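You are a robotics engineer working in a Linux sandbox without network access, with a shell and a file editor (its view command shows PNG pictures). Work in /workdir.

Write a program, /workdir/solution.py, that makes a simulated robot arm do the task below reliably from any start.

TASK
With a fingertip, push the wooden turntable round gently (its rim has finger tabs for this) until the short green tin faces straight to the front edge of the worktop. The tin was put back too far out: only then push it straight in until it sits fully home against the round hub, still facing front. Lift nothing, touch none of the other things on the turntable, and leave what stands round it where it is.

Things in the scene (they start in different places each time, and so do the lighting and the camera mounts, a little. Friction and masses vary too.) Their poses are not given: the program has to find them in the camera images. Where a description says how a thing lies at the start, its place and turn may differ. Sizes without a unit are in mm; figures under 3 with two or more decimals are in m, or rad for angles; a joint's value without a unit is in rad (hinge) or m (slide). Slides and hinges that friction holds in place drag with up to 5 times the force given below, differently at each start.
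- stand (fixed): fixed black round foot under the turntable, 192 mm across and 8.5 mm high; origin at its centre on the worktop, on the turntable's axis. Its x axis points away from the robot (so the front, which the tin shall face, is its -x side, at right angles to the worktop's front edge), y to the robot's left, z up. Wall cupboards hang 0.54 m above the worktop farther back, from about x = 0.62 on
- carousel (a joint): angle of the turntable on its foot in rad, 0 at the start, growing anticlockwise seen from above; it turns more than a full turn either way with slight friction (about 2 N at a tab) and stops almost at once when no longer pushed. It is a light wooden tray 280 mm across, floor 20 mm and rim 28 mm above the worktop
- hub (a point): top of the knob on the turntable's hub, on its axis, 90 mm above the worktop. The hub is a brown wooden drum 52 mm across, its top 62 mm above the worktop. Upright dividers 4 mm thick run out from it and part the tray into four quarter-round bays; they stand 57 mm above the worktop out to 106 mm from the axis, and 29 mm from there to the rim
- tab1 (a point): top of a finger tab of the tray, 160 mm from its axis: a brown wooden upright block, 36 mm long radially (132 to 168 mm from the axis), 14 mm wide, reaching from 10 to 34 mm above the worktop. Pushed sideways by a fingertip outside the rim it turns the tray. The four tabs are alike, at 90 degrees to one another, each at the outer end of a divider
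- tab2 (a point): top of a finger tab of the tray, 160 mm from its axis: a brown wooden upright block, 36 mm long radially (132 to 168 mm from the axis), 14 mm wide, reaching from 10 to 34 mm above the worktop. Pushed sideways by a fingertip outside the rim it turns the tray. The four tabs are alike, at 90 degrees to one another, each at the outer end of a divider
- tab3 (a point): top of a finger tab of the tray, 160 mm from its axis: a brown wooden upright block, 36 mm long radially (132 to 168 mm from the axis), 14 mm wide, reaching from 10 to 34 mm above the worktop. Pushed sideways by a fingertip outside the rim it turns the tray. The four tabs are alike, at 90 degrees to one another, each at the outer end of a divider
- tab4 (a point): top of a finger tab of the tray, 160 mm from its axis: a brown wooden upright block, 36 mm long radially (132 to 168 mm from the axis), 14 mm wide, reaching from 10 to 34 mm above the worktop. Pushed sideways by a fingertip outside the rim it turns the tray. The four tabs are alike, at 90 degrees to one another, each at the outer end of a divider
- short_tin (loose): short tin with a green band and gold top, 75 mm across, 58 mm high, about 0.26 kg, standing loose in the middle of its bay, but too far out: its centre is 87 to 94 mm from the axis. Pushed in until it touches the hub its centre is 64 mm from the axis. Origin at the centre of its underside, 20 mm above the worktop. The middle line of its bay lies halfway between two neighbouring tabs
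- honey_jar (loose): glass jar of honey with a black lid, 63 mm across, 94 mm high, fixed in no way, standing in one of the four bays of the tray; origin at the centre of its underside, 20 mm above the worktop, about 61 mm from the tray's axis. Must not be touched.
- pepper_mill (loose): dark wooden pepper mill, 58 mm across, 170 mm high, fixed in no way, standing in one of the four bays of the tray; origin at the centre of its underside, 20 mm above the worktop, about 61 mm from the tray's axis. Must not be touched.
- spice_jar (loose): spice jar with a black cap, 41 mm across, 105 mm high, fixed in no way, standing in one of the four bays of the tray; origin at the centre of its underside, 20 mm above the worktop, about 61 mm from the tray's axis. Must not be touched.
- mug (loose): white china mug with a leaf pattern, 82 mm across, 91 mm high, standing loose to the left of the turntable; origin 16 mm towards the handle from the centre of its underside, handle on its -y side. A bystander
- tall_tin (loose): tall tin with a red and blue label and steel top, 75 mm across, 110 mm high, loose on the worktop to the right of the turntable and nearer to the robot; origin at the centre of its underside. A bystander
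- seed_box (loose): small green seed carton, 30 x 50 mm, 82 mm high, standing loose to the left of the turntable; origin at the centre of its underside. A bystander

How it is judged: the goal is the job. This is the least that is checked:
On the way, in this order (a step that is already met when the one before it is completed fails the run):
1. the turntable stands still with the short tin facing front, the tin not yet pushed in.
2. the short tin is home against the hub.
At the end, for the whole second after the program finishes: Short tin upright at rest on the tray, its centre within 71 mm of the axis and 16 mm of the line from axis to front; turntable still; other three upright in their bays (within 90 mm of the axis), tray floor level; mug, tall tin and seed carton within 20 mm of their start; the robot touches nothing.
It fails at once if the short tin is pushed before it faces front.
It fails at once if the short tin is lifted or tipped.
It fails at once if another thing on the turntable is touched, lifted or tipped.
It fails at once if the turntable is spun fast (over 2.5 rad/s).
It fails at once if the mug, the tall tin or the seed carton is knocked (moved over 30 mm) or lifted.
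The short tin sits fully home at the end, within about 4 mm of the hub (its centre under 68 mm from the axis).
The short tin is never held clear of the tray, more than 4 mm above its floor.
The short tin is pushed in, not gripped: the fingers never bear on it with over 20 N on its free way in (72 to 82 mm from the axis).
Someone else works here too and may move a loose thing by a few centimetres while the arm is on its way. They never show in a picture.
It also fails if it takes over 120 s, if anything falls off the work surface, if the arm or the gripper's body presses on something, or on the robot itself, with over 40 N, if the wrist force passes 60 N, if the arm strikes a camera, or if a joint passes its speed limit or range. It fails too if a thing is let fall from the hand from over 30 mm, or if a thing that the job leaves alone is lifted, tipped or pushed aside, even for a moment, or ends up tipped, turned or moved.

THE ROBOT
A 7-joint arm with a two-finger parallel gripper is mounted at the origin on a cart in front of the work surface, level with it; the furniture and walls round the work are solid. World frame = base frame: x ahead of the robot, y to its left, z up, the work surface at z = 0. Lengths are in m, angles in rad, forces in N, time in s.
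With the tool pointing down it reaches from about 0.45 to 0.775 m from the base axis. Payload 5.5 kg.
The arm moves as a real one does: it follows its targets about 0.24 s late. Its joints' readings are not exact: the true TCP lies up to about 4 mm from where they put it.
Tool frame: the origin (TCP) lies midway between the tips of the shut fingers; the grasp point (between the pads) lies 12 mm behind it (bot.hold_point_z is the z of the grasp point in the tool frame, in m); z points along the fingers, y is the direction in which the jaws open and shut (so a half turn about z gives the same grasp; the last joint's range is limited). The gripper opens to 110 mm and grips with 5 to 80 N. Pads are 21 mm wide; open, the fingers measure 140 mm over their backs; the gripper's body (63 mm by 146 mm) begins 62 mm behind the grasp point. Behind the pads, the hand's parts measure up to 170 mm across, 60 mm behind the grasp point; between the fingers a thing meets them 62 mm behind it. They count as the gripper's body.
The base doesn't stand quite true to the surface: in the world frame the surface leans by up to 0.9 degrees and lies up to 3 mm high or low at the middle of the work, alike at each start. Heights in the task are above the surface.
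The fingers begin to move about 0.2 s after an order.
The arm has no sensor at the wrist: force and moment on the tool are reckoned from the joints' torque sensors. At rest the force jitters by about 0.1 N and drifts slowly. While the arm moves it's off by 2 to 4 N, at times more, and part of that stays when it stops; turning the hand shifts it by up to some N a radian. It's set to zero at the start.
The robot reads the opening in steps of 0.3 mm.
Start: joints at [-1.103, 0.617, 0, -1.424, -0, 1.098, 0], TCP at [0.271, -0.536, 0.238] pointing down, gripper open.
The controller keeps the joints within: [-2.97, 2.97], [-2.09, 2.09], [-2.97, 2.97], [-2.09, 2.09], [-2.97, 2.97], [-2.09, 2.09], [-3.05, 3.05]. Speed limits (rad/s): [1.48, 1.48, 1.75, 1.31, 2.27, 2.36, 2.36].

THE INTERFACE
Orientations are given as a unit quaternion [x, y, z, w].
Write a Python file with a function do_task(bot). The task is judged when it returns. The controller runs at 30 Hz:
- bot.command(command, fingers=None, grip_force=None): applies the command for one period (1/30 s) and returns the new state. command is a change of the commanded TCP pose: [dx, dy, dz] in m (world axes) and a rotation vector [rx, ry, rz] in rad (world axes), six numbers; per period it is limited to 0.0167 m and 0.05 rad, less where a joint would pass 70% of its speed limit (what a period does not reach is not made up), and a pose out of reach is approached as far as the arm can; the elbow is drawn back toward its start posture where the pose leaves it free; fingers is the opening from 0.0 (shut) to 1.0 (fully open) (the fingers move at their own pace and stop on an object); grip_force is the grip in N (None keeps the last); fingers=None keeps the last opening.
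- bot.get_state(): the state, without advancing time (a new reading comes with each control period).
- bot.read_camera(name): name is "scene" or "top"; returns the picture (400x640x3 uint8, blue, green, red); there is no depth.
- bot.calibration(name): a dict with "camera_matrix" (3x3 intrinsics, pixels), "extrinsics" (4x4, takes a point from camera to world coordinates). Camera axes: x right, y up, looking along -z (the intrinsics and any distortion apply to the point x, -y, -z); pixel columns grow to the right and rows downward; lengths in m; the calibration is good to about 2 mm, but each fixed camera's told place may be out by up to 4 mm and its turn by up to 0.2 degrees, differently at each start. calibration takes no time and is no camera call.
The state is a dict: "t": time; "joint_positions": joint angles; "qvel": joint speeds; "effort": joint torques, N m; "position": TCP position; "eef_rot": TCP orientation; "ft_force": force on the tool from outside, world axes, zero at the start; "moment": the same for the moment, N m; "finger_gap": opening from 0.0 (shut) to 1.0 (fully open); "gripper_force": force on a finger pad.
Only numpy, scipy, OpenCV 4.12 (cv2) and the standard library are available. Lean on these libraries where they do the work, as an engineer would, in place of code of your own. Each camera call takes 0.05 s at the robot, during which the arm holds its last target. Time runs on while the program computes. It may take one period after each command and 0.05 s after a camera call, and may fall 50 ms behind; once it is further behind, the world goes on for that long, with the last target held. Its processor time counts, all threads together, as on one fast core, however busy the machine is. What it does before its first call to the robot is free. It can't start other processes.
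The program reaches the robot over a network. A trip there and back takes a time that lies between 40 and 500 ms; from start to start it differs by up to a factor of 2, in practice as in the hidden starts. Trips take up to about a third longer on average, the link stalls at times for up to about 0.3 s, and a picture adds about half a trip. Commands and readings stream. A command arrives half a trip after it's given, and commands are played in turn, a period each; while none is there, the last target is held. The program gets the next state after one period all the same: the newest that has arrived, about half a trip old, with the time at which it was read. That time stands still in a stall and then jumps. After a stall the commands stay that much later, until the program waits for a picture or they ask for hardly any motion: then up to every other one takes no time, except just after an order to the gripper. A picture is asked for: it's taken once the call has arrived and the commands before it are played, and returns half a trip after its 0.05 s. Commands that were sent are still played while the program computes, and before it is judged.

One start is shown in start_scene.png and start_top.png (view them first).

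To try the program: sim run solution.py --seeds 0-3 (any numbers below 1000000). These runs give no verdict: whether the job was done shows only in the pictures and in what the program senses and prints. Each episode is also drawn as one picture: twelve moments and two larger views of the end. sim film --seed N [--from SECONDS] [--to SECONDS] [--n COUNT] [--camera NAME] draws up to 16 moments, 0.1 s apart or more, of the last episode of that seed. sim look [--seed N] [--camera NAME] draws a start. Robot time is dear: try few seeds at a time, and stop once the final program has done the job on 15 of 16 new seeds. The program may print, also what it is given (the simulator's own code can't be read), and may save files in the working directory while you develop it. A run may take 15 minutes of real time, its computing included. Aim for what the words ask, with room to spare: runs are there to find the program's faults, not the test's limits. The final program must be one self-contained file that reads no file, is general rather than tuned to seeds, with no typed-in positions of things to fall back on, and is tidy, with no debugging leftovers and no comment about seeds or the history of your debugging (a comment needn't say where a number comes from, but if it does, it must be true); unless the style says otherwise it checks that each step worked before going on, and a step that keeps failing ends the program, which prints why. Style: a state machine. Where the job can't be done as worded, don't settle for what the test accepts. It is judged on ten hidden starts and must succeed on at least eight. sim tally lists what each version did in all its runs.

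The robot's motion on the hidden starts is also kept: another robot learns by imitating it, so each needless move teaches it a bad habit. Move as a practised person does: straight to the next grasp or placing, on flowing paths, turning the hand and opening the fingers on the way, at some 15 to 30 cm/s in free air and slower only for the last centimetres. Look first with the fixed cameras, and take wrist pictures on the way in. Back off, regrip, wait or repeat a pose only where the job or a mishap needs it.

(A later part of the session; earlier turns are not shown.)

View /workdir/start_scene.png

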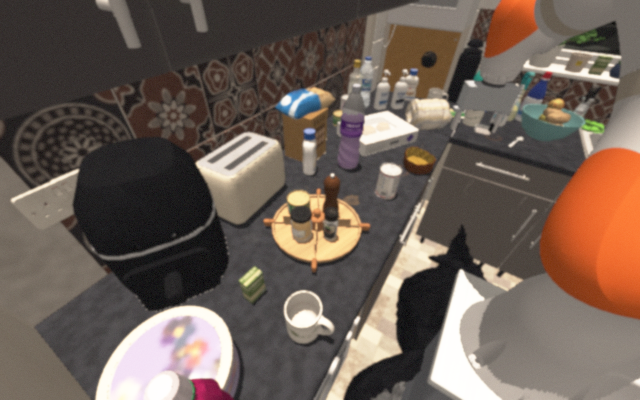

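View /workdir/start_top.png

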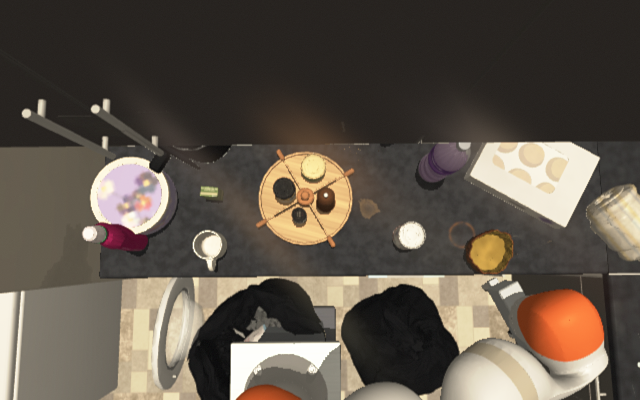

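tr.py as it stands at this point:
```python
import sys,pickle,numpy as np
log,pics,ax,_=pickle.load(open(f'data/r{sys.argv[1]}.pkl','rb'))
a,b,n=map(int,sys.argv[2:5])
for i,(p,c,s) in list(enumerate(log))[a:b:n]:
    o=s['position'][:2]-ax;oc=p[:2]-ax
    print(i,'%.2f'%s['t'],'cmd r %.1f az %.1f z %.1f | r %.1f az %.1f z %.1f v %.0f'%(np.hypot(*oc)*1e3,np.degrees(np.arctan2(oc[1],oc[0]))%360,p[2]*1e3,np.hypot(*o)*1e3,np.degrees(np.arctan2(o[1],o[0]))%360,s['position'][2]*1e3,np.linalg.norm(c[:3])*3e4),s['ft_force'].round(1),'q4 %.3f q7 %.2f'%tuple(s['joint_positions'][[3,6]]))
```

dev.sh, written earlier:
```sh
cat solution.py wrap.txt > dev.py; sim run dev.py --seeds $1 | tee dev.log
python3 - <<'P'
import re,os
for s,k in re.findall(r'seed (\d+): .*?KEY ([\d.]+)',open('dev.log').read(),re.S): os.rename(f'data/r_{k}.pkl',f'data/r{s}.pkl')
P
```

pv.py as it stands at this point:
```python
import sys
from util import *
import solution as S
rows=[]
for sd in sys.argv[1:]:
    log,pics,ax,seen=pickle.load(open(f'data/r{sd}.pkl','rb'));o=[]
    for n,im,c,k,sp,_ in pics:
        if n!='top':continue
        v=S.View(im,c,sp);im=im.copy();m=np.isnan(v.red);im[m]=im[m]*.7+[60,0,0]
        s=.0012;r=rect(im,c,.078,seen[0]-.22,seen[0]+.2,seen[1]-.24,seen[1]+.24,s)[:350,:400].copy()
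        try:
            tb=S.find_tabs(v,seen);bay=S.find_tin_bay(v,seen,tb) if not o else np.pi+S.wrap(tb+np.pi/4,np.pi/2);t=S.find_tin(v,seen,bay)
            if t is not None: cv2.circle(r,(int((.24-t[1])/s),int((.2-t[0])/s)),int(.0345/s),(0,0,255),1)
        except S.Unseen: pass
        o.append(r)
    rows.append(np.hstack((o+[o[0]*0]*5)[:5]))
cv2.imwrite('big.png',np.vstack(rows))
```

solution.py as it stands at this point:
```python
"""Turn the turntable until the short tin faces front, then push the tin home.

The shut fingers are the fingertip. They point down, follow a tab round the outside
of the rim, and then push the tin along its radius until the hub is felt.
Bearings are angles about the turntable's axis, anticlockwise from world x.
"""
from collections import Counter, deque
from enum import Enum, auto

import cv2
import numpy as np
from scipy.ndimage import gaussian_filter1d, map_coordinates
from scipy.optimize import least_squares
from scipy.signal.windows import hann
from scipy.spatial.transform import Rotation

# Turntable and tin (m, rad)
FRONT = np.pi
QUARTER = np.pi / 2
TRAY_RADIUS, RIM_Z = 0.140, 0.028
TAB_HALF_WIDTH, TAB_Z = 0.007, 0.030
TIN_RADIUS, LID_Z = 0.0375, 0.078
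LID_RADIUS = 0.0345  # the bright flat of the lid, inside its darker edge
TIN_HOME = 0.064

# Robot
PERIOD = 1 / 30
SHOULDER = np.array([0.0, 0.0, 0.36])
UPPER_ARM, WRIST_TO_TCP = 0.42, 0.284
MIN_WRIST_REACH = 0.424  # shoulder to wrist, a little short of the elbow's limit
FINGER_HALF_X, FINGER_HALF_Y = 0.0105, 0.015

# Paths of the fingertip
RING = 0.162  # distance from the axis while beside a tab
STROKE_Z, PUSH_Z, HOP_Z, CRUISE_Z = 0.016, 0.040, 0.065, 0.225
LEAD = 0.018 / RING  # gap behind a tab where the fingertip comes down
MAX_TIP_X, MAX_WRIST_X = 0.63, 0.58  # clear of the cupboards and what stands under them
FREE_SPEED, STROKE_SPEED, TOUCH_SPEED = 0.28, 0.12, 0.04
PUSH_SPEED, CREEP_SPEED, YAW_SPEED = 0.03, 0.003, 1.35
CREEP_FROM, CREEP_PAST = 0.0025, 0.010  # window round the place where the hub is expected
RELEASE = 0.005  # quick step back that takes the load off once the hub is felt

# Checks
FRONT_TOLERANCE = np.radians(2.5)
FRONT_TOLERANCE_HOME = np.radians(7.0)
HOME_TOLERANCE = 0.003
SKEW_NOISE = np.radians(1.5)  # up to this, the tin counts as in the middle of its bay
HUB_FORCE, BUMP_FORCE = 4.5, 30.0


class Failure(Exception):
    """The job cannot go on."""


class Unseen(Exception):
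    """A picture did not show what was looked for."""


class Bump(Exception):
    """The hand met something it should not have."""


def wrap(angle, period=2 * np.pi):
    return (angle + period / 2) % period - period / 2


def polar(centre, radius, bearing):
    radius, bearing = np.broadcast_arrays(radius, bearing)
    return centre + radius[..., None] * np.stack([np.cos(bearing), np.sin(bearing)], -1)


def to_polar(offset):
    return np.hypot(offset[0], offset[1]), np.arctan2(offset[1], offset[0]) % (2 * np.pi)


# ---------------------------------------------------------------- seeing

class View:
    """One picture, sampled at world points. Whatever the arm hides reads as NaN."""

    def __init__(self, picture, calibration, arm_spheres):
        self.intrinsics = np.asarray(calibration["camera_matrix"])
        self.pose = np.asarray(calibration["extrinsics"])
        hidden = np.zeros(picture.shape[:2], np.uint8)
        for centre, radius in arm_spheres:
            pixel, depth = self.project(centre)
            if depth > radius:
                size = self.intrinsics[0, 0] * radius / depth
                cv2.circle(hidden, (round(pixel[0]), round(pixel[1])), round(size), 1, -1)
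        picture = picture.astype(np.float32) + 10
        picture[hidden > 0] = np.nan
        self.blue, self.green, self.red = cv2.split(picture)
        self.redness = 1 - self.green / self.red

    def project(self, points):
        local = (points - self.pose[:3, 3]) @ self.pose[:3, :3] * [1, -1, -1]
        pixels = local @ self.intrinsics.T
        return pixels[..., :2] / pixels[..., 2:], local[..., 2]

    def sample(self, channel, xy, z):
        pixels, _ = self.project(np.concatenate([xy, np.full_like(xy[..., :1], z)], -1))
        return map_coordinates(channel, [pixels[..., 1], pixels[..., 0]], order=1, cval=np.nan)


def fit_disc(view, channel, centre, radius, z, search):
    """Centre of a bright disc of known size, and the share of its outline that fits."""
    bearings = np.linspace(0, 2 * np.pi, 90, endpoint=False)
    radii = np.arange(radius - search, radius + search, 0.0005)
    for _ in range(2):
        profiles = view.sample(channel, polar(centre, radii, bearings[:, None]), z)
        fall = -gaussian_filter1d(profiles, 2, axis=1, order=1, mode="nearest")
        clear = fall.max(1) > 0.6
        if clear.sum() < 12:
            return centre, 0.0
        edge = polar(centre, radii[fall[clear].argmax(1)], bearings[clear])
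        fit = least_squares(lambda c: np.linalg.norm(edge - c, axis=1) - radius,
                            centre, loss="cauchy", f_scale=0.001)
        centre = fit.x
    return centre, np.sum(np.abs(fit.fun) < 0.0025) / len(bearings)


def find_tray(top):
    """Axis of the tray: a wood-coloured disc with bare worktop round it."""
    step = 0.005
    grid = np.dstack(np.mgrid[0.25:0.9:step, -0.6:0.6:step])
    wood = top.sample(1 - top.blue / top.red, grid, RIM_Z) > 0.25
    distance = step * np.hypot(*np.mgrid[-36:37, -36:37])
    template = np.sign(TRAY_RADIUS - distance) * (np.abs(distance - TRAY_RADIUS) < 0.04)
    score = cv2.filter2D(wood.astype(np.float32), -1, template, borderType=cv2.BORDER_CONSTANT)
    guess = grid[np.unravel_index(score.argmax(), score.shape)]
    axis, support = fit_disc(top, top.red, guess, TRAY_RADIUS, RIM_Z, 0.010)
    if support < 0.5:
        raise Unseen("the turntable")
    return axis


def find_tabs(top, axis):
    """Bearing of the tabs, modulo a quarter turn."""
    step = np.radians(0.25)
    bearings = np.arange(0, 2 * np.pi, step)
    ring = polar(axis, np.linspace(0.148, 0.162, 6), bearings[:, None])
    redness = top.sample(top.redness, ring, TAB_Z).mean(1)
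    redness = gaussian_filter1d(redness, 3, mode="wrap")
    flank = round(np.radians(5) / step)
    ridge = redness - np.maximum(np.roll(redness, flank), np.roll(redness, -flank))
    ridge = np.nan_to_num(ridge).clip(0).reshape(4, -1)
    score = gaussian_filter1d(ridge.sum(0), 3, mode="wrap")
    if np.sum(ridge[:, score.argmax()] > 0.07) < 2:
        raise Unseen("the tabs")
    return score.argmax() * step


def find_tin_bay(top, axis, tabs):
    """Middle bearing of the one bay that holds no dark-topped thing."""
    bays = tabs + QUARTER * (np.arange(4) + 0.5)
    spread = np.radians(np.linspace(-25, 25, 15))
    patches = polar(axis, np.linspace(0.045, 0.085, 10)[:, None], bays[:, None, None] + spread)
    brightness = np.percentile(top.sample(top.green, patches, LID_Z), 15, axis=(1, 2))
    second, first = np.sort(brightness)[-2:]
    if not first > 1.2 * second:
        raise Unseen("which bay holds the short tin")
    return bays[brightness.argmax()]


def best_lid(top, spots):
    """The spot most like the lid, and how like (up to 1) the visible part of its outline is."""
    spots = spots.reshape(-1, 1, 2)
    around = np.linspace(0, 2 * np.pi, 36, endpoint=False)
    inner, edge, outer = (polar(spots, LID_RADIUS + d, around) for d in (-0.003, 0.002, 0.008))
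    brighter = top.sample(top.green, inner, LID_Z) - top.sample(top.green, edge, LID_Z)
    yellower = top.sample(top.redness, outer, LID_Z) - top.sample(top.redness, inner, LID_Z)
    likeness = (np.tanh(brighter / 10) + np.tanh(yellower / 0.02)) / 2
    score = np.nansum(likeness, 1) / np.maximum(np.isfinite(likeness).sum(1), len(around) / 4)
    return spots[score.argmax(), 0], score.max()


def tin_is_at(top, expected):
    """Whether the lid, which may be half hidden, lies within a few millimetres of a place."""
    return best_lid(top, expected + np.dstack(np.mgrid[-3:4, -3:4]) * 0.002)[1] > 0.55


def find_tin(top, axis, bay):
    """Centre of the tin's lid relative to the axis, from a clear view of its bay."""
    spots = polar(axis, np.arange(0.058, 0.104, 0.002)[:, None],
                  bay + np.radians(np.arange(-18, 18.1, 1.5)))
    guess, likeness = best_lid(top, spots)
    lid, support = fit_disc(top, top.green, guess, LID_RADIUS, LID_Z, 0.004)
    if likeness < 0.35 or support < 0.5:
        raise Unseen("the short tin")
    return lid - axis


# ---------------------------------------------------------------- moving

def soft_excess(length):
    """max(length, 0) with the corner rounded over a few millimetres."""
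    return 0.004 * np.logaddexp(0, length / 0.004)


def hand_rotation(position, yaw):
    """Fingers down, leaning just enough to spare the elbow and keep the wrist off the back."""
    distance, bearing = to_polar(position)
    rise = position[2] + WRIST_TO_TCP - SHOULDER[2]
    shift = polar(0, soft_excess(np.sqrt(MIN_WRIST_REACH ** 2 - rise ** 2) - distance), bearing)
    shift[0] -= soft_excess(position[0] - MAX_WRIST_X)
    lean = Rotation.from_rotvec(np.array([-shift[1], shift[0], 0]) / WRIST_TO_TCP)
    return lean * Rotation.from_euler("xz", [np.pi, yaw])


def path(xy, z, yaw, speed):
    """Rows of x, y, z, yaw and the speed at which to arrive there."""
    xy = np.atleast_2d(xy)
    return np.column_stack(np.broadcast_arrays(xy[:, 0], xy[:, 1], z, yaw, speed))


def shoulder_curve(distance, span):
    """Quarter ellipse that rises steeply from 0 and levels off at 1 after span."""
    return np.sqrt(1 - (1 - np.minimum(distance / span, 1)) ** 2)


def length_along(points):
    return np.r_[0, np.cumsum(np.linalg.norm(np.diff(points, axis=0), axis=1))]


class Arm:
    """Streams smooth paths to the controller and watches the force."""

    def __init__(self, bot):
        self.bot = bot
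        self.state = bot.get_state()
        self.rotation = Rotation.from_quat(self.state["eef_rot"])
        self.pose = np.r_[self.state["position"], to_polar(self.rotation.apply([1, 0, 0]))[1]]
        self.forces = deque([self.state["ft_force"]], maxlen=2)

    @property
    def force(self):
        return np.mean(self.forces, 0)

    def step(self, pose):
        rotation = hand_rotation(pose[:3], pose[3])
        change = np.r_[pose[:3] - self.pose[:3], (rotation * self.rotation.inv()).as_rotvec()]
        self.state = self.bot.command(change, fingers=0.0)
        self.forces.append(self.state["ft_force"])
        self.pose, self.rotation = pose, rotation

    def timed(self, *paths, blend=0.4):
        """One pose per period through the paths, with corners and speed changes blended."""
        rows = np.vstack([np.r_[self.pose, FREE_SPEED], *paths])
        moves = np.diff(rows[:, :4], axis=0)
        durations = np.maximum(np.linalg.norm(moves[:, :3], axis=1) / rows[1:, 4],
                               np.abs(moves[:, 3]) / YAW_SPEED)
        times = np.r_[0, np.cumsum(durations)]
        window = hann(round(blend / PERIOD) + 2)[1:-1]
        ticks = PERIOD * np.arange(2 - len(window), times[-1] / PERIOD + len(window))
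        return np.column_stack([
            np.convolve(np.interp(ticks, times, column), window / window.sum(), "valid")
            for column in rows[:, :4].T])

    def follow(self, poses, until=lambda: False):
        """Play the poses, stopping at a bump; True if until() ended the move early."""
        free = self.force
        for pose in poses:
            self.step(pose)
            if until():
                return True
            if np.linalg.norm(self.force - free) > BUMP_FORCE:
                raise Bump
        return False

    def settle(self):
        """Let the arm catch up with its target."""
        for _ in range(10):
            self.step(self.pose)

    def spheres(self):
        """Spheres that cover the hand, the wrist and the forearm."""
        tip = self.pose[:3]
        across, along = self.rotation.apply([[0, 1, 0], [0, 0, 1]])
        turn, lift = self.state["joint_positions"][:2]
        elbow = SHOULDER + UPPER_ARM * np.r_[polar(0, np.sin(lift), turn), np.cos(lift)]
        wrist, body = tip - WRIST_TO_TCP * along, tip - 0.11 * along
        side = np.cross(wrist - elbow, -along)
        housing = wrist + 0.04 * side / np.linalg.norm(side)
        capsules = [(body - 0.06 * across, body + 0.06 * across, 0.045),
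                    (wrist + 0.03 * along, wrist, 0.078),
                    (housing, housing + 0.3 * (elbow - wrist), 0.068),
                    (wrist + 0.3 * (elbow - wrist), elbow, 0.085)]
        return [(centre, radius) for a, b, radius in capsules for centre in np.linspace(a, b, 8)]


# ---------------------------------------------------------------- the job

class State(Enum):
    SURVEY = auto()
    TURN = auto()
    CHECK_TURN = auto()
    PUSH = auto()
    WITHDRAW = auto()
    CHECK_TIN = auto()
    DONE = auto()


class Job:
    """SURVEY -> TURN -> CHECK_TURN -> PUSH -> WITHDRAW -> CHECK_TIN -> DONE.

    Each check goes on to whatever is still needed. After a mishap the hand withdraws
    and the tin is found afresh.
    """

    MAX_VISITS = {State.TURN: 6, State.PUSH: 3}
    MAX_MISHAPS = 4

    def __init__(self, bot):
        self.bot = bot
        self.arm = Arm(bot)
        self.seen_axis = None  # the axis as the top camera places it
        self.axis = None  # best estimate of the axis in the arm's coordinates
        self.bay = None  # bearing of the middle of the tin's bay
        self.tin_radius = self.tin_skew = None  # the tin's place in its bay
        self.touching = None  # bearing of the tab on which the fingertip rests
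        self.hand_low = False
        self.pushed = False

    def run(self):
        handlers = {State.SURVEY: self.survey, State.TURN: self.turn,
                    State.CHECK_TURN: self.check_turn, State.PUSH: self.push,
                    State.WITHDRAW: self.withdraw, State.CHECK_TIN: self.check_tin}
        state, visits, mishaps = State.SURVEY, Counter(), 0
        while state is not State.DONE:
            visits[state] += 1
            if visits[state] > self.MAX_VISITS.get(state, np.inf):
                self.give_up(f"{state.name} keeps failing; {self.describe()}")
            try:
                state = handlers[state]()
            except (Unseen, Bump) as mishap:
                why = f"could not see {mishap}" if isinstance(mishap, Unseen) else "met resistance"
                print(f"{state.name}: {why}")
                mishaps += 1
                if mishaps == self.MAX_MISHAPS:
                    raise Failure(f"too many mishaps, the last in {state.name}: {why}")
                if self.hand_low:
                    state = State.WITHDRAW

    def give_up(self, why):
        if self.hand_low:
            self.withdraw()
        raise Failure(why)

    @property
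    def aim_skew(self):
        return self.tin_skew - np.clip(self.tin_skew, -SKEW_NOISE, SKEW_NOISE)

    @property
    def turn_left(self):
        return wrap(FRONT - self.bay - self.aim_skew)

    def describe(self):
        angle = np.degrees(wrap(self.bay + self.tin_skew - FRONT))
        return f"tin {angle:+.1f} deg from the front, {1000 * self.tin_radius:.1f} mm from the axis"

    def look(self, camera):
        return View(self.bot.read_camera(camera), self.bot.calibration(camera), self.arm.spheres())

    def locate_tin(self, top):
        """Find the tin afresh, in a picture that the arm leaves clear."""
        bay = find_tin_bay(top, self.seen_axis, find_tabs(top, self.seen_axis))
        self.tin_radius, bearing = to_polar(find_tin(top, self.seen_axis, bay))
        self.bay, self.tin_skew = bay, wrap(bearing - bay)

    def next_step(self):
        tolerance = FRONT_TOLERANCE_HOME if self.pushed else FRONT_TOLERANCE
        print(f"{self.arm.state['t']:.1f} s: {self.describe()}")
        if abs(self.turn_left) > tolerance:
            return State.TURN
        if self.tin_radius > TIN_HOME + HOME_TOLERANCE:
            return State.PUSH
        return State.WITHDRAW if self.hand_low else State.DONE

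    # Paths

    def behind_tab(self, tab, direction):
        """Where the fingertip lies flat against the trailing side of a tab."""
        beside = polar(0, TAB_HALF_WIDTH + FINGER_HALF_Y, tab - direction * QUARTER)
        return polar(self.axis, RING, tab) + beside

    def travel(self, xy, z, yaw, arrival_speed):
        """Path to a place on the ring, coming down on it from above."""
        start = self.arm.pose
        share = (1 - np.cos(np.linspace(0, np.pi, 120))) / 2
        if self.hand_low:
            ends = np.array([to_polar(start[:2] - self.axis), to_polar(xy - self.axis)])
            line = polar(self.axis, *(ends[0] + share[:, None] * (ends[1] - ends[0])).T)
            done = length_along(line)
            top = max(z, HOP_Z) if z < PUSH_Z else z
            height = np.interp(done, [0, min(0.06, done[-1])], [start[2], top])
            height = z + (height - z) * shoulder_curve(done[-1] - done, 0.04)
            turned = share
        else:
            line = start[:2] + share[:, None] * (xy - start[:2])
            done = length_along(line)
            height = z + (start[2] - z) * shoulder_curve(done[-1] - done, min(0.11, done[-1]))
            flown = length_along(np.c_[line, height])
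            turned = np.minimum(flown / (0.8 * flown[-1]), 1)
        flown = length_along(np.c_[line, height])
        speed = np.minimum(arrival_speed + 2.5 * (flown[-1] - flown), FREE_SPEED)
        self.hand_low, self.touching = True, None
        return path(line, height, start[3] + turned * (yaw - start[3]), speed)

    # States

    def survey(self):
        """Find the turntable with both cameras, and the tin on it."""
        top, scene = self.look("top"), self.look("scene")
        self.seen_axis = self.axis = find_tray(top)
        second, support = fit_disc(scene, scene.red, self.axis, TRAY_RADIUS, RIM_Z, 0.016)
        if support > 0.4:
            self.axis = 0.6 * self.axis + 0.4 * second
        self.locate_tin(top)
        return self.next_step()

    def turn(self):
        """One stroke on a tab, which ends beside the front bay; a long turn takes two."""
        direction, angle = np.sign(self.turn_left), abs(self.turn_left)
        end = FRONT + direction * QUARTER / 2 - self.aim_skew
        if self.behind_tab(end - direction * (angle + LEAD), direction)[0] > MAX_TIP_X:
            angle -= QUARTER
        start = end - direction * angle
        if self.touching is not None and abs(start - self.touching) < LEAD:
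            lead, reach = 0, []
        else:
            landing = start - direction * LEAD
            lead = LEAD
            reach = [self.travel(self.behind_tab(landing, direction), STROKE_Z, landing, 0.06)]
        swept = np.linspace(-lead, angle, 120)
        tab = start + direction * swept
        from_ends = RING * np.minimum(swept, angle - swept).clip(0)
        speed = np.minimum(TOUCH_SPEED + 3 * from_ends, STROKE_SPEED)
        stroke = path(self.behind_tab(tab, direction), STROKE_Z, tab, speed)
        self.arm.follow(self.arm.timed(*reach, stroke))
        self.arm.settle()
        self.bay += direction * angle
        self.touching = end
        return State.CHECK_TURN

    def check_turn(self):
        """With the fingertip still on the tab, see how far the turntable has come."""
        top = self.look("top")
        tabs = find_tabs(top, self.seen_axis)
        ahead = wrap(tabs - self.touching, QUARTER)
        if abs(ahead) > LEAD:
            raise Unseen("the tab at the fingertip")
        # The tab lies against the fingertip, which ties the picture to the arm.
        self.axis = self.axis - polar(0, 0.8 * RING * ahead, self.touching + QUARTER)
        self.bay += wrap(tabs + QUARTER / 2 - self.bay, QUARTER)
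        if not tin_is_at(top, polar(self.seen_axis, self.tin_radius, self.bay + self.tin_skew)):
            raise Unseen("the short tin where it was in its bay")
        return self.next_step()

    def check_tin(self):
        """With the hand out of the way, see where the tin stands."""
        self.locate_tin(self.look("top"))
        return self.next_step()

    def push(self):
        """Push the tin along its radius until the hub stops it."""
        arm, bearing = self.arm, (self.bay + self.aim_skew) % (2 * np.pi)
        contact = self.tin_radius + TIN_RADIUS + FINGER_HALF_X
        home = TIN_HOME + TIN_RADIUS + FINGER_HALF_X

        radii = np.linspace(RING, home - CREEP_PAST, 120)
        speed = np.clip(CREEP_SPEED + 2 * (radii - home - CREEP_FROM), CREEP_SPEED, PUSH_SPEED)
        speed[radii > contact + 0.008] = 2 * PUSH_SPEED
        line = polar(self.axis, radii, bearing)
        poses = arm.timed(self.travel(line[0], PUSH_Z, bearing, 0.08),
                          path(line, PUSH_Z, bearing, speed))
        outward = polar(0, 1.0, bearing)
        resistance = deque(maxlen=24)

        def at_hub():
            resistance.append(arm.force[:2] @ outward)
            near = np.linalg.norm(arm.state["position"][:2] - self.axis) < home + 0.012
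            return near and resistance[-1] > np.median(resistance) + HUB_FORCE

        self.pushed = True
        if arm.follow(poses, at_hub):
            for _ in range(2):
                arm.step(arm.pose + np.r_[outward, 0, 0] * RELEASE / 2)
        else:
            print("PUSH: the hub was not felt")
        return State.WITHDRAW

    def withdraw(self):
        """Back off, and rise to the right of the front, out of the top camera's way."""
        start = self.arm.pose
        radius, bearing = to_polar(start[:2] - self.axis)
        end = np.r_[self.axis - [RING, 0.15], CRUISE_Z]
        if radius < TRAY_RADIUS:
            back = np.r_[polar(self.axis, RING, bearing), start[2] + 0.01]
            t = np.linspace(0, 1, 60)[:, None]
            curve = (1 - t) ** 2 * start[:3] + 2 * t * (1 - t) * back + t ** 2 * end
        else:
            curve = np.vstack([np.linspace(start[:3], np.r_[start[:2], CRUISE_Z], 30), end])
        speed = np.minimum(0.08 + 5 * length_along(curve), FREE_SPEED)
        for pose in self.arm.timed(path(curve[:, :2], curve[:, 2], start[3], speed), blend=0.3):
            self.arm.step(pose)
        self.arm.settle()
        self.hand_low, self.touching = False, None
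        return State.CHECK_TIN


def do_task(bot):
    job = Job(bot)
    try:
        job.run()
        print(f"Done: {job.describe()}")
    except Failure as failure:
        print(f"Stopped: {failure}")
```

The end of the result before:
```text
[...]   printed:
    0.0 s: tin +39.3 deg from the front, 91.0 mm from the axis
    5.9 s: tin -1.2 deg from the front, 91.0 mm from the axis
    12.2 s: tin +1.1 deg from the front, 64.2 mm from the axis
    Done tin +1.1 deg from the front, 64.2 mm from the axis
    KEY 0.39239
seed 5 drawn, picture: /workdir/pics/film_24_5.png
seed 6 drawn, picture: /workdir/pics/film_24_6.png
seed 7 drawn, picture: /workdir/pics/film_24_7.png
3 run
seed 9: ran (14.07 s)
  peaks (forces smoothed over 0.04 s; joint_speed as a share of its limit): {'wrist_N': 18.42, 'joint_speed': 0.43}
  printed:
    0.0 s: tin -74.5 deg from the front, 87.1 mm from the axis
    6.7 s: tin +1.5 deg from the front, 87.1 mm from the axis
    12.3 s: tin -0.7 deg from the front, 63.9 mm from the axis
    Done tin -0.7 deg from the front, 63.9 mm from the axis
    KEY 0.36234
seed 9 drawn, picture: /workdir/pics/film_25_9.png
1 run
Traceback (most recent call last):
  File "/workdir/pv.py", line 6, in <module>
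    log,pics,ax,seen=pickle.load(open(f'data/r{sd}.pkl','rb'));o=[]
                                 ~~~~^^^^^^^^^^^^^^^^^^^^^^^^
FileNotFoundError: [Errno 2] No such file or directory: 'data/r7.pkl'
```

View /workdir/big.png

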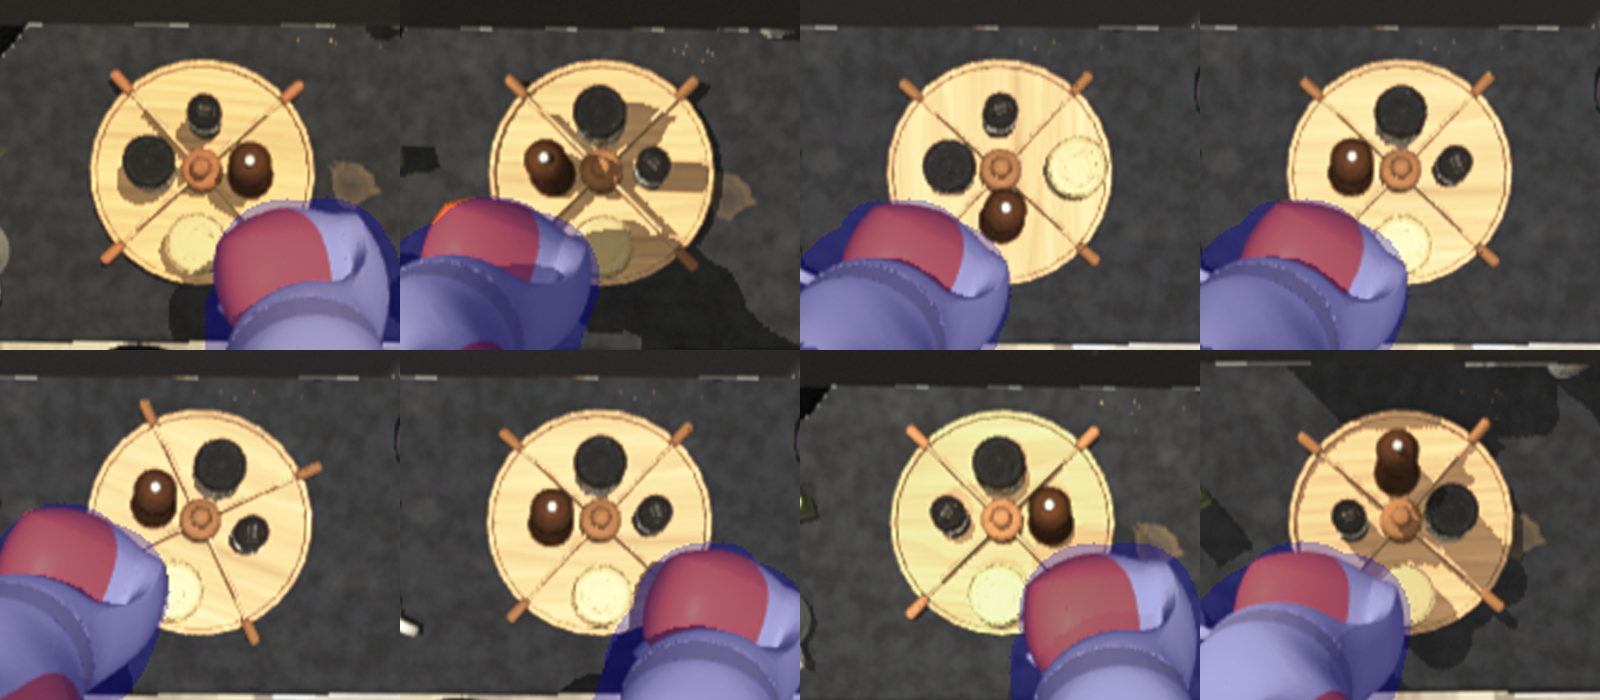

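```bash
cd /workdir; mv data/r6.pkl data/r7.pkl; python3 - <<'E'
s=open('solution.py').read()
def rep(a,b):
    global s
    assert a in s,a
    s=s.replace(a,b)
def cut(a,b,new):
    global s
    i=s.index(a);j=s.index(b,i);s=s[:i]+new+s[j:]
rep("STROKE_Z, PUSH_Z, HOP_Z, CRUISE_Z = 0.016, 0.040, 0.065, 0.225","""KEEP_OUT = 0.150  # in flight the fingertip stays this far from the axis
STROKE_Z, PUSH_Z, HOP_Z = 0.016, 0.040, 0.065
CRUISE_Z = 0.150  # fingers above the bystanders, hand above the mill, wrist below the cupboards
DESCENT = 0.11  # run over which the fingertip comes down from there""")
rep("np.percentile(top","np.nanpercentile(top")
cut("    def travel(self","    # States",'''    def flight(self, far, near):
        """Points from a high place far off, round the front of the tray, down to the ring."""
        (r0, b0), (r1, b1) = to_polar(far[:2] - self.axis), to_polar(near[:2] - self.axis)
        sense = np.sign(b1 - b0)
        enter = b0 + sense * np.arccos(KEEP_OUT / r0)
        leave = b1 - sense * np.arccos(min(KEEP_OUT / r1, 1))
        bend = np.linspace(enter, leave, 30 if sense * (leave - enter) > 0 else 0)
        corners = np.vstack([far[:2], polar(self.axis, KEEP_OUT, bend), near[:2]])
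        along = length_along(corners)
        line = np.column_stack([np.interp(EASED * along[-1], along, c) for c in corners.T])
        left, descent = (1 - EASED) * along[-1], min(DESCENT, along[-1])
        height = near[2] + (CRUISE_Z - near[2]) * shoulder_curve(left, descent)
        height += (far[2] - CRUISE_Z) * (1 - EASED)
        return np.c_[line, height], np.minimum(EASED * along[-1] / max(along[-1] - descent, 0.02), 1)

    def hop(self, start, goal):
        """Points along the ring, over any tab on the way."""
        ends = np.array([to_polar(start[:2] - self.axis), to_polar(goal[:2] - self.axis)])
        line = polar(self.axis, *(ends[0] + EASED[:, None] * (ends[1] - ends[0])).T)
        done = length_along(line)
        top = HOP_Z if goal[2] < PUSH_Z else goal[2]
        height = np.interp(done, [0, min(0.06, done[-1])], [start[2], top])
        height = goal[2] + (height - goal[2]) * shoulder_curve(done[-1] - done, 0.04)
        return np.c_[line, height], EASED

    def travel(self, xy, z, yaw, arrival_speed):
        """Path to a place on the ring, turning the hand on the way and slowing at the end."""
        start = self.arm.pose
        points, turned = (self.hop if self.hand_low else self.flight)(start[:3], np.r_[xy, z])
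        flown = length_along(points)
        speed = np.minimum(arrival_speed + 2.5 * (flown[-1] - flown), FREE_SPEED)
        self.hand_low, self.touching = True, None
        return path(points[:, :2], points[:, 2], start[3] + turned * (yaw - start[3]), speed)

''')
rep('''        """Points from a high place far off, round the front of the tray, down to the ring."""''','''        """Points from high and far off, round the front of the tray, down to the ring.

        Like hop(), it also returns the share of the hand's turn to be made by each point.
        """''')
rep('''        left, descent = (1 - EASED) * along[-1], min(DESCENT, along[-1])
''','''        left, descent = (1 - EASED) * along[-1], min(DESCENT, 0.8 * along[-1])
''')
rep("np.minimum(EASED * along[-1] / max(along[-1] - descent, 0.02), 1)","np.interp(left, [descent, along[-1]], [1, 0])")
rep("\n# Checks","EASED = (1 - np.cos(np.linspace(0, np.pi, 120))) / 2  # 0 to 1, closely spaced at the ends\n\n# Checks")
rep("            curve = np.vstack([np.linspace(start[:3], np.r_[start[:2], CRUISE_Z], 30), end])","            curve = self.flight(end, start[:3])[0][::-1]")
rep("0.08 + 5 * length_along(curve)","0.08 + 3 * length_along(curve)")
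open('solution.py','w').write(s)
E
cat > clear.py <<'E'
import numpy as np, solution as S, itertools, builtins
from scipy.spatial.transform import Rotation as R
class FB:
    def __init__(s):
        s.p=np.array([.2706,-.5356,.2375]);s.r=R.from_quat([.524,.8517,0,0]);s.L=[];s.mx=np.zeros(2)
    def get_state(s): return dict(t=0,position=s.p,eef_rot=s.r.as_quat(),ft_force=np.zeros(3))
    def command(s,c,**k):
        s.mx=np.maximum(s.mx,[np.linalg.norm(c[:3]),np.linalg.norm(c[3:])]);s.p=s.p+c[:3];s.r=R.from_rotvec(c[3:])*s.r;s.L.append(np.r_[job.arm.pose,job.bay,phase[0]]);return s.get_state()
def box(hx,hy,z0,z1): return np.array([[x,y,-z] for x in np.linspace(-hx,hx,5) for y in np.linspace(-hy,hy,9) for z in np.linspace(z0,z1,5)])
fing=box(.0105,.015,0,.075);body=box(.0315,.075,.072,.147)
def cyl(P,c,r,h):
    a=np.hypot(P[...,0]-c[...,0],P[...,1]-c[...,1])-r;b=P[...,2]-h
    return np.where((a>0)&(b>0),np.hypot(a,b),np.maximum(a,b))
W={}
for cx,cy,D in itertools.product((.545,.565,.59),(-.165,-.09,-.02),(-178,-155,-148,-140,-130,-110,-90,-60,-35,35,60,90,110,130,140,148,155,178)):
    b=FB();job=S.Job(b);job.axis=np.array([cx,cy]);job.bay=np.pi-np.radians(D);job.tin_skew=0;job.tin_radius=.094;phase=[0];bays=[]
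    while abs(job.turn_left)>.01:
        n=len(b.L);b0=job.bay;d=np.sign(job.turn_left);job.turn();L=np.array(b.L[n:]);a=abs(job.bay-b0)
        low=np.maximum.accumulate((L[:,2]<.0175)&(np.arange(len(L))>15))
        bays+=list(np.where(low,b0+d*np.clip(d*(L[:,3]-job.touching)+a,0,a),b0))
    S.CREEP_PAST=0;S.print=lambda *a:0;job.push();job.withdraw();L=np.array(b.L);bays=np.r_[bays,[job.bay]*(len(L)-len(bays))]
    from scipy.signal import lfilter,lfilter_zi
    X=np.c_[L[:,:4],bays];X0=X[0].copy();X=X-X0
    for _ in range(2): X=lfilter([.24],[1,-.76],X,axis=0)
    X=(X+X0)[::2];M=np.array([S.hand_rotation(x[:3],x[3]).as_matrix() for x in X]);P=X[:,:3]
    F=P[:,None]+fing@M.transpose(0,2,1);B=P[:,None]+body@M.transpose(0,2,1);H=np.concatenate([F,B],1)
    w=P-.284*M[:,:,2];sw=w-S.SHOULDER;d=np.linalg.norm(sw,axis=1);u=sw/d[:,None];up=np.array([0,0,1])-u*u[:,2:];up/=np.linalg.norm(up,axis=1)[:,None]
    a=(.42**2-.16+d*d)/2/d;el=S.SHOULDER+u*a[:,None]+up*np.sqrt(.42**2-a*a)[:,None];side=np.cross(u,up)
    sp=[(w,.085),(w+.04*side,.07),(P-.16*M[:,:,2],.04),(P-.19*M[:,:,2],.052),(P-.23*M[:,:,2],.065)]+[(w+t*(el-w),.075) for t in(.2,.4,.6)]
    def allc(c,r,h): c=np.asarray(c);return min(cyl(H,c[...,None,:],r,h).min(),min((cyl(s,c,r,h)-q).min() for s,q in sp))
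    o={'cupboard':min((np.hypot(np.maximum(.62-s[:,0],0),np.maximum(.54-s[:,2],0))-q).min() for s,q in sp),
     'handle':min((np.sqrt((.58-s[:,0])**2+(.16-s[:,1])**2+np.maximum(.56-s[:,2],0)**2)-q-.007).min() for s,q in sp),
     'mill':min(allc(S.polar(job.axis,.061,X[:,4]+k*np.pi/2),.029,.19) for k in(1,2,3)),
     'purple':min(allc([.655,-.447],.045,.23),allc([.655,-.447],.022,.32)),'white':allc([.77,-.31],.025,.19),'fryer':allc([.82,.26],.13,.32),
     'talltin':allc([.42,cy-.26],.0375,.11),'mug':allc([.43,cy+.24],.03,.091),'reach':d.min(),'-step':-b.mx[0],'-rot':-b.mx[1]}
    for k,v in o.items():
        if k not in W or v<W[k][0]: W[k]=(round(v,4),cx,cy,D)
for k,v in W.items(): print(k,v)
E
python3 clear.py
```

```text
cupboard (np.float64(0.0323), 0.545, -0.02, -148)
handle (np.float64(0.0487), 0.565, -0.02, 140)
mill (np.float64(0.0166), 0.545, -0.02, -155)
purple (np.float64(0.0119), 0.59, -0.165, -130)
white (np.float64(0.057), 0.545, -0.165, -148)
fryer (np.float64(0.0357), 0.59, -0.02, 130)
talltin (np.float64(0.0298), 0.545, -0.02, -90)
mug (np.float64(0.0202), 0.545, -0.165, 178)
reach (np.float64(0.4233), 0.545, -0.02, 35)
-step (np.float64(-0.0093), 0.59, -0.02, 178)
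-rot (np.float64(-0.0478), 0.545, -0.02, 155)
```

```bash
cd /workdir; sed -i 's/= 0.63, 0.58 /= 0.625, 0.565 /' solution.py; python3 clear.py; python3 - <<'E'
import pickle,numpy as np
from scipy.spatial.transform import Rotation as R
for sd in (0,3,5,7):
    log,pics,ax,_=pickle.load(open(f'data/r{sd}.pkl','rb'))
    r=R.from_quat(log[0][2]['eef_rot']);rs=[]
    for p,c,s in log: r=R.from_rotvec(c[3:])*r;rs.append(r)
    for pc in pics[2:-1]:
        k=pc[3]+1;s=log[k][2];print(sd,((s['position']-log[k-2][0])*1e3).round(2),np.degrees((R.from_quat(s['eef_rot'])*rs[k-2].inv()).as_rotvec()).round(2))
    print((np.abs([s['qvel'] for _,_,s in log]).max(0)/[1.48,1.48,1.75,1.31,2.27,2.36,2.36]).round(2))
E
```

```text
cupboard (np.float64(0.0324), 0.545, -0.02, -148)
handle (np.float64(0.0497), 0.565, -0.02, 140)
mill (np.float64(0.0166), 0.545, -0.02, -155)
purple (np.float64(0.0119), 0.59, -0.165, -130)
white (np.float64(0.0614), 0.545, -0.165, -148)
fryer (np.float64(0.0394), 0.59, -0.02, 130)
talltin (np.float64(0.0298), 0.545, -0.02, -90)
mug (np.float64(0.0202), 0.545, -0.165, 178)
reach (np.float64(0.4233), 0.545, -0.02, 35)
-step (np.float64(-0.0093), 0.59, -0.02, 178)
-rot (np.float64(-0.0478), 0.545, -0.02, 155)
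0 [-0.09  0.67 -0.11] [0.04 0.02 0.01]
0 [-0.09  0.69 -0.11] [0.04 0.02 0.01]
[0.53 0.36 0.22 0.41 0.21 0.24 0.6 ]
3 [ 0.14 -0.41  0.06] [-0.03 -0.03 -0.  ]
3 [ 0.14 -0.46  0.04] [-0.03 -0.03 -0.  ]
3 [-0.12 -0.38 -0.02] [-0.02  0.01 -0.02]
3 [-0.13  0.45 -0.1 ] [0.03 0.03 0.01]
[0.51 0.28 0.2  0.45 0.23 0.25 0.58]
5 [ 0.   -0.55 -0.01] [-0.03 -0.01 -0.02]
5 [ 0.03 -0.57 -0.  ] [-0.03 -0.01 -0.01]
[0.53 0.33 0.19 0.38 0.22 0.24 0.61]
7 [-0.01 -0.62  0.  ] [-0.03 -0.   -0.  ]
[0.4  0.37 0.17 0.36 0.2  0.24 0.47]
```

```bash
cd /workdir; bash dev.sh 6; bash dev.sh 8; bash dev.sh 10; python3 pv.py 6 8 10; python3 tr.py 6 0 480 8 | cut -c1-110
```

View /workdir/big.png

```text
seed 6: ran (17.02 s)
  peaks (forces smoothed over 0.04 s; joint_speed as a share of its limit): {'wrist_N': 26.25, 'joint_speed': 0.5}
  printed:
    0.0 s: tin -131.1 deg from the front, 89.3 mm from the axis
    8.5 s: tin +0.9 deg from the front, 89.3 mm from the axis
    15.0 s: tin +1.6 deg from the front, 64.5 mm from the axis
    Done tin +1.6 deg from the front, 64.5 mm from the axis
    KEY 0.37466
seed 6 drawn, picture: /workdir/pics/film_26_6.png
1 run
seed 8: ran (19.77 s)
  peaks (forces smoothed over 0.04 s; joint_speed as a share of its limit): {'wrist_N': 20.23, 'joint_speed': 0.63}
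  printed:
    0.0 s: tin +163.1 deg from the front, 89.0 mm from the axis
    6.3 s: tin +90.6 deg from the front, 89.0 mm from the axis
    12.0 s: tin +0.9 deg from the front, 89.0 mm from the axis
    17.9 s: tin +4.2 deg from the front, 64.7 mm from the axis
    Done tin +4.2 deg from the front, 64.7 mm from the axis
    KEY 0.36495
seed 8 drawn, picture: /workdir/pics/film_27_8.png
1 run
seed 10: ran (16.64 s)
  peaks (forces smoothed over 0.04 s; joint_speed as a share of its limit): {'wrist_N': 26.48, 'joint_speed': 0.49}
  printed:
    0.0 s: tin -125.6 deg from the front, 85.1 mm from the axis
    8.4 s: tin +0.6 deg from the front, 85.1 mm from the axis
    14.7 s: tin -1.9 deg from the front, 63.1 mm from the axis
    Done tin -1.9 deg from the front, 63.1 mm from the axis
    KEY 0.37844
seed 10 drawn, picture: /workdir/pics/film_28_10.png
1 run
0 0.70 cmd r 525.8 az 234.5 z 237.5 | r 525.9 az 234.5 z 237.5 v 2 [0.  0.1 0.1] q4 -1.424 q7 -0.00
8 0.95 cmd r 494.4 az 233.4 z 233.5 | r 525.9 az 234.5 z 237.5 v 249 [0.  0.  0.1] q4 -1.424 q7 -0.00
16 1.24 cmd r 424.7 az 230.4 z 224.6 | r 520.9 az 234.3 z 236.9 v 280 [-1.  -0.4  1.5] q4 -1.437 q7 0.01
24 1.50 cmd r 356.2 az 226.2 z 215.6 | r 507.8 az 233.9 z 235.2 v 280 [-4.3 -1.5  1.6] q4 -1.471 q7 0.04
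32 1.77 cmd r 290.5 az 220.1 z 206.5 | r 453.5 az 231.9 z 228.4 v 280 [-2.3 -1.4 -2.3] q4 -1.599 q7 0.16
40 2.03 cmd r 229.9 az 210.6 z 197.5 | r 385.7 az 228.5 z 219.7 v 280 [-1.4  0.1 -0.4] q4 -1.738 q7 0.34
48 2.29 cmd r 179.8 az 195.2 z 188.5 | r 320.6 az 223.6 z 210.9 v 280 [-1.7 -0.   0.1] q4 -1.847 q7 0.53
56 2.57 cmd r 150.9 az 171.3 z 179.5 | r 255.1 az 215.7 z 201.6 v 280 [-0.  -1.1 -0.6] q4 -1.931 q7 0.76
64 2.83 cmd r 146.7 az 142.8 z 170.5 | r 199.2 az 203.4 z 192.6 v 277 [ 1.4 -1.7  0.3] q4 -1.978 q7 0.99
72 3.09 cmd r 147.0 az 114.5 z 158.2 | r 159.7 az 184.2 z 183.9 v 274 [-0.1 -1.7 -0.4] q4 -1.990 q7 1.22
80 3.37 cmd r 151.5 az 91.7 z 117.1 | r 142.9 az 156.0 z 174.7 v 273 [-0.2 -1.6 -0. ] q4 -1.954 q7 1.46
88 3.64 cmd r 159.6 az 81.6 z 63.5 | r 140.7 az 126.1 z 164.2 v 179 [-0.8 -0.1 -0.8] q4 -1.828 q7 1.64
96 3.89 cmd r 162.2 az 79.4 z 30.7 | r 144.7 az 101.8 z 138.1 v 92 [1.7 1.1 1.4] q4 -1.677 q7 1.71
104 4.17 cmd r 162.5 az 80.2 z 16.6 | r 155.0 az 85.8 z 86.5 v 33 [ 0.3 -2.5 -0.7] q4 -1.621 q7 1.74
112 4.44 cmd r 162.4 az 83.8 z 16.0 | r 160.9 az 80.5 z 44.6 v 41 [ 0.1 -2.5 -0.2] q4 -1.610 q7 1.75
120 4.70 cmd r 162.2 az 88.6 z 16.0 | r 162.3 az 79.8 z 23.0 v 67 [-0.6 -1.7 -0.8] q4 -1.604 q7 1.75
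128 4.98 cmd r 161.9 az 97.9 z 16.0 | r 162.4 az 82.5 z 16.7 v 117 [-1.6 -2.   0.1] q4 -1.602 q7 1.71
136 5.23 cmd r 161.7 az 109.2 z 16.0 | r 162.2 az 86.3 z 16.1 v 120 [ 5.  -1.2 -4.1] q4 -1.602 q7 1.65
144 5.47 cmd r 161.6 az 120.5 z 16.0 | r 162.0 az 92.4 z 15.9 v 120 [ 4.3  2.7 -2.6] q4 -1.613 q7 1.56
152 5.77 cmd r 161.5 az 131.8 z 16.0 | r 161.2 az 104.0 z 15.9 v 120 [ 0.7  7.4 -2.4] q4 -1.699 q7 1.39
160 6.05 cmd r 161.5 az 143.2 z 16.0 | r 160.7 az 116.0 z 15.9 v 120 [ 1.6  7.8 -3.5] q4 -1.798 q7 1.22
168 6.28 cmd r 161.6 az 154.5 z 16.0 | r 160.5 az 125.6 z 15.9 v 120 [-0.2  6.6 -4.3] q4 -1.870 q7 1.07
176 6.52 cmd r 161.8 az 165.8 z 16.0 | r 160.3 az 135.9 z 15.9 v 120 [-2.   5.6 -5.4] q4 -1.937 q7 0.91
184 6.79 cmd r 161.9 az 177.1 z 16.0 | r 160.3 az 147.6 z 15.9 v 120 [ 1.   6.3 -4.1] q4 -1.994 q7 0.71
192 7.09 cmd r 162.2 az 188.4 z 16.0 | r 160.3 az 160.3 z 16.0 v 120 [ 0.3  4.1 -3.4] q4 -2.029 q7 0.48
200 7.37 cmd r 162.5 az 199.7 z 16.0 | r 160.4 az 171.9 z 16.0 v 120 [-0.4  4.3 -2.4] q4 -2.036 q7 0.25
208 7.62 cmd r 162.9 az 210.4 z 16.0 | r 160.6 az 182.8 z 16.0 v 99 [ 0.6  6.  -0.4] q4 -2.021 q7 0.03
216 7.91 cmd r 163.2 az 216.6 z 16.0 | r 160.8 az 194.8 z 15.9 v 42 [-2.8  5.2 -0.9] q4 -1.980 q7 -0.21
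224 8.17 cmd r 163.3 az 217.9 z 16.0 | r 161.2 az 205.4 z 15.8 v 0 [-3.8  4.4 -1.4] q4 -1.923 q7 -0.44
232 8.44 cmd r 163.3 az 217.9 z 16.0 | r 162.2 az 213.9 z 15.9 v 0 [-4.9  5.3  0.3] q4 -1.868 q7 -0.63
240 9.32 cmd r 162.9 az 215.2 z 19.0 | r 162.9 az 217.7 z 15.9 v 99 [-5.2  5.8 -0.5] q4 -1.841 q7 -0.79
248 9.57 cmd r 162.0 az 199.5 z 35.8 | r 163.2 az 217.6 z 16.2 v 189 [-3.2 -2.6  0.6] q4 -1.842 q7 -0.79
256 9.81 cmd r 161.9 az 185.5 z 40.0 | r 162.1 az 212.0 z 22.4 v 114 [-4.6 -2.1 -0.5] q4 -1.883 q7 -0.70
264 10.12 cmd r 153.9 az 180.8 z 40.0 | r 160.4 az 195.2 z 36.6 v 55 [-4.7 -1.9  2.2] q4 -1.982 q7 -0.39
272 10.39 cmd r 141.7 az 180.7 z 40.0 | r 160.1 az 185.0 z 39.5 v 33 [-6.  -1.2  0.6] q4 -2.021 q7 -0.19
280 10.66 cmd r 133.6 az 180.7 z 40.0 | r 151.4 az 181.4 z 39.9 v 30 [-6.  -0.4  1.9] q4 -2.007 q7 -0.12
288 10.93 cmd r 126.0 az 180.7 z 40.0 | r 142.1 az 180.8 z 40.0 v 26 [-5.2 -1.4  0.2] q4 -1.983 q7 -0.11
296 11.19 cmd r 120.7 az 180.7 z 40.0 | r 134.3 az 180.8 z 40.0 v 15 [-4.  -1.4  1.1] q4 -1.961 q7 -0.11
304 11.40 cmd r 117.6 az 180.7 z 40.0 | r 128.3 az 180.8 z 40.0 v 9 [-5.1 -1.3  1.8] q4 -1.944 q7 -0.12
312 11.72 cmd r 115.8 az 180.7 z 40.0 | r 121.4 az 180.8 z 40.0 v 5 [-4.4 -0.6  2.4] q4 -1.924 q7 -0.12
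320 11.98 cmd r 114.8 az 180.7 z 40.0 | r 118.2 az 180.8 z 40.0 v 3 [-5.5 -0.3  1.4] q4 -1.915 q7 -0.12
328 12.22 cmd r 113.9 az 180.7 z 40.0 | r 116.3 az 180.7 z 40.0 v 3 [-6.3 -1.2  1.3] q4 -1.909 q7 -0.13
336 12.51 cmd r 113.1 az 180.7 z 40.0 | r 115.0 az 180.7 z 40.0 v 3 [-5.9 -1.8  2.8] q4 -1.905 q7 -0.13
344 12.79 cmd r 112.3 az 180.7 z 40.0 | r 114.2 az 180.7 z 40.0 v 3 [-5.1 -2.5  2. ] q4 -1.903 q7 -0.14
352 13.04 cmd r 111.5 az 180.7 z 40.0 | r 113.5 az 180.7 z 40.0 v 3 [-5.1 -1.6  1.1] q4 -1.901 q7 -0.15
360 13.28 cmd r 110.7 az 180.7 z 40.0 | r 112.9 az 180.7 z 40.0 v 3 [-6.9 -1.9  2.4] q4 -1.899 q7 -0.15
368 13.58 cmd r 116.4 az 180.8 z 40.3 | r 112.6 az 180.7 z 39.9 v 20 [-16.3  -2.5  10.1] q4 -1.897 q7 -0.16
376 13.80 cmd r 137.6 az 185.6 z 52.6 | r 112.5 az 180.7 z 39.9 v 159 [-23.2  -2.7  16. ] q4 -1.895 q7 -0.16
384 14.12 cmd r 167.0 az 201.5 z 88.6 | r 115.7 az 180.9 z 40.5 v 278 [-2.9 -1.  -0.4] q4 -1.908 q7 -0.17
392 14.39 cmd r 202.4 az 217.1 z 131.1 | r 132.7 az 185.1 z 50.5 v 278 [-4.2  0.7 -0.1] q4 -1.949 q7 -0.20
400 14.59 cmd r 220.8 az 222.8 z 150.0 | r 151.3 az 194.9 z 71.6 v 3 [-5.4  1.4  0.1] q4 -1.968 q7 -0.27
408 14.90 cmd r 220.8 az 222.8 z 150.0 | r 188.3 az 213.1 z 117.0 v 0 [-3.9 -0.2  0.5] q4 -1.921 q7 -0.42
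```

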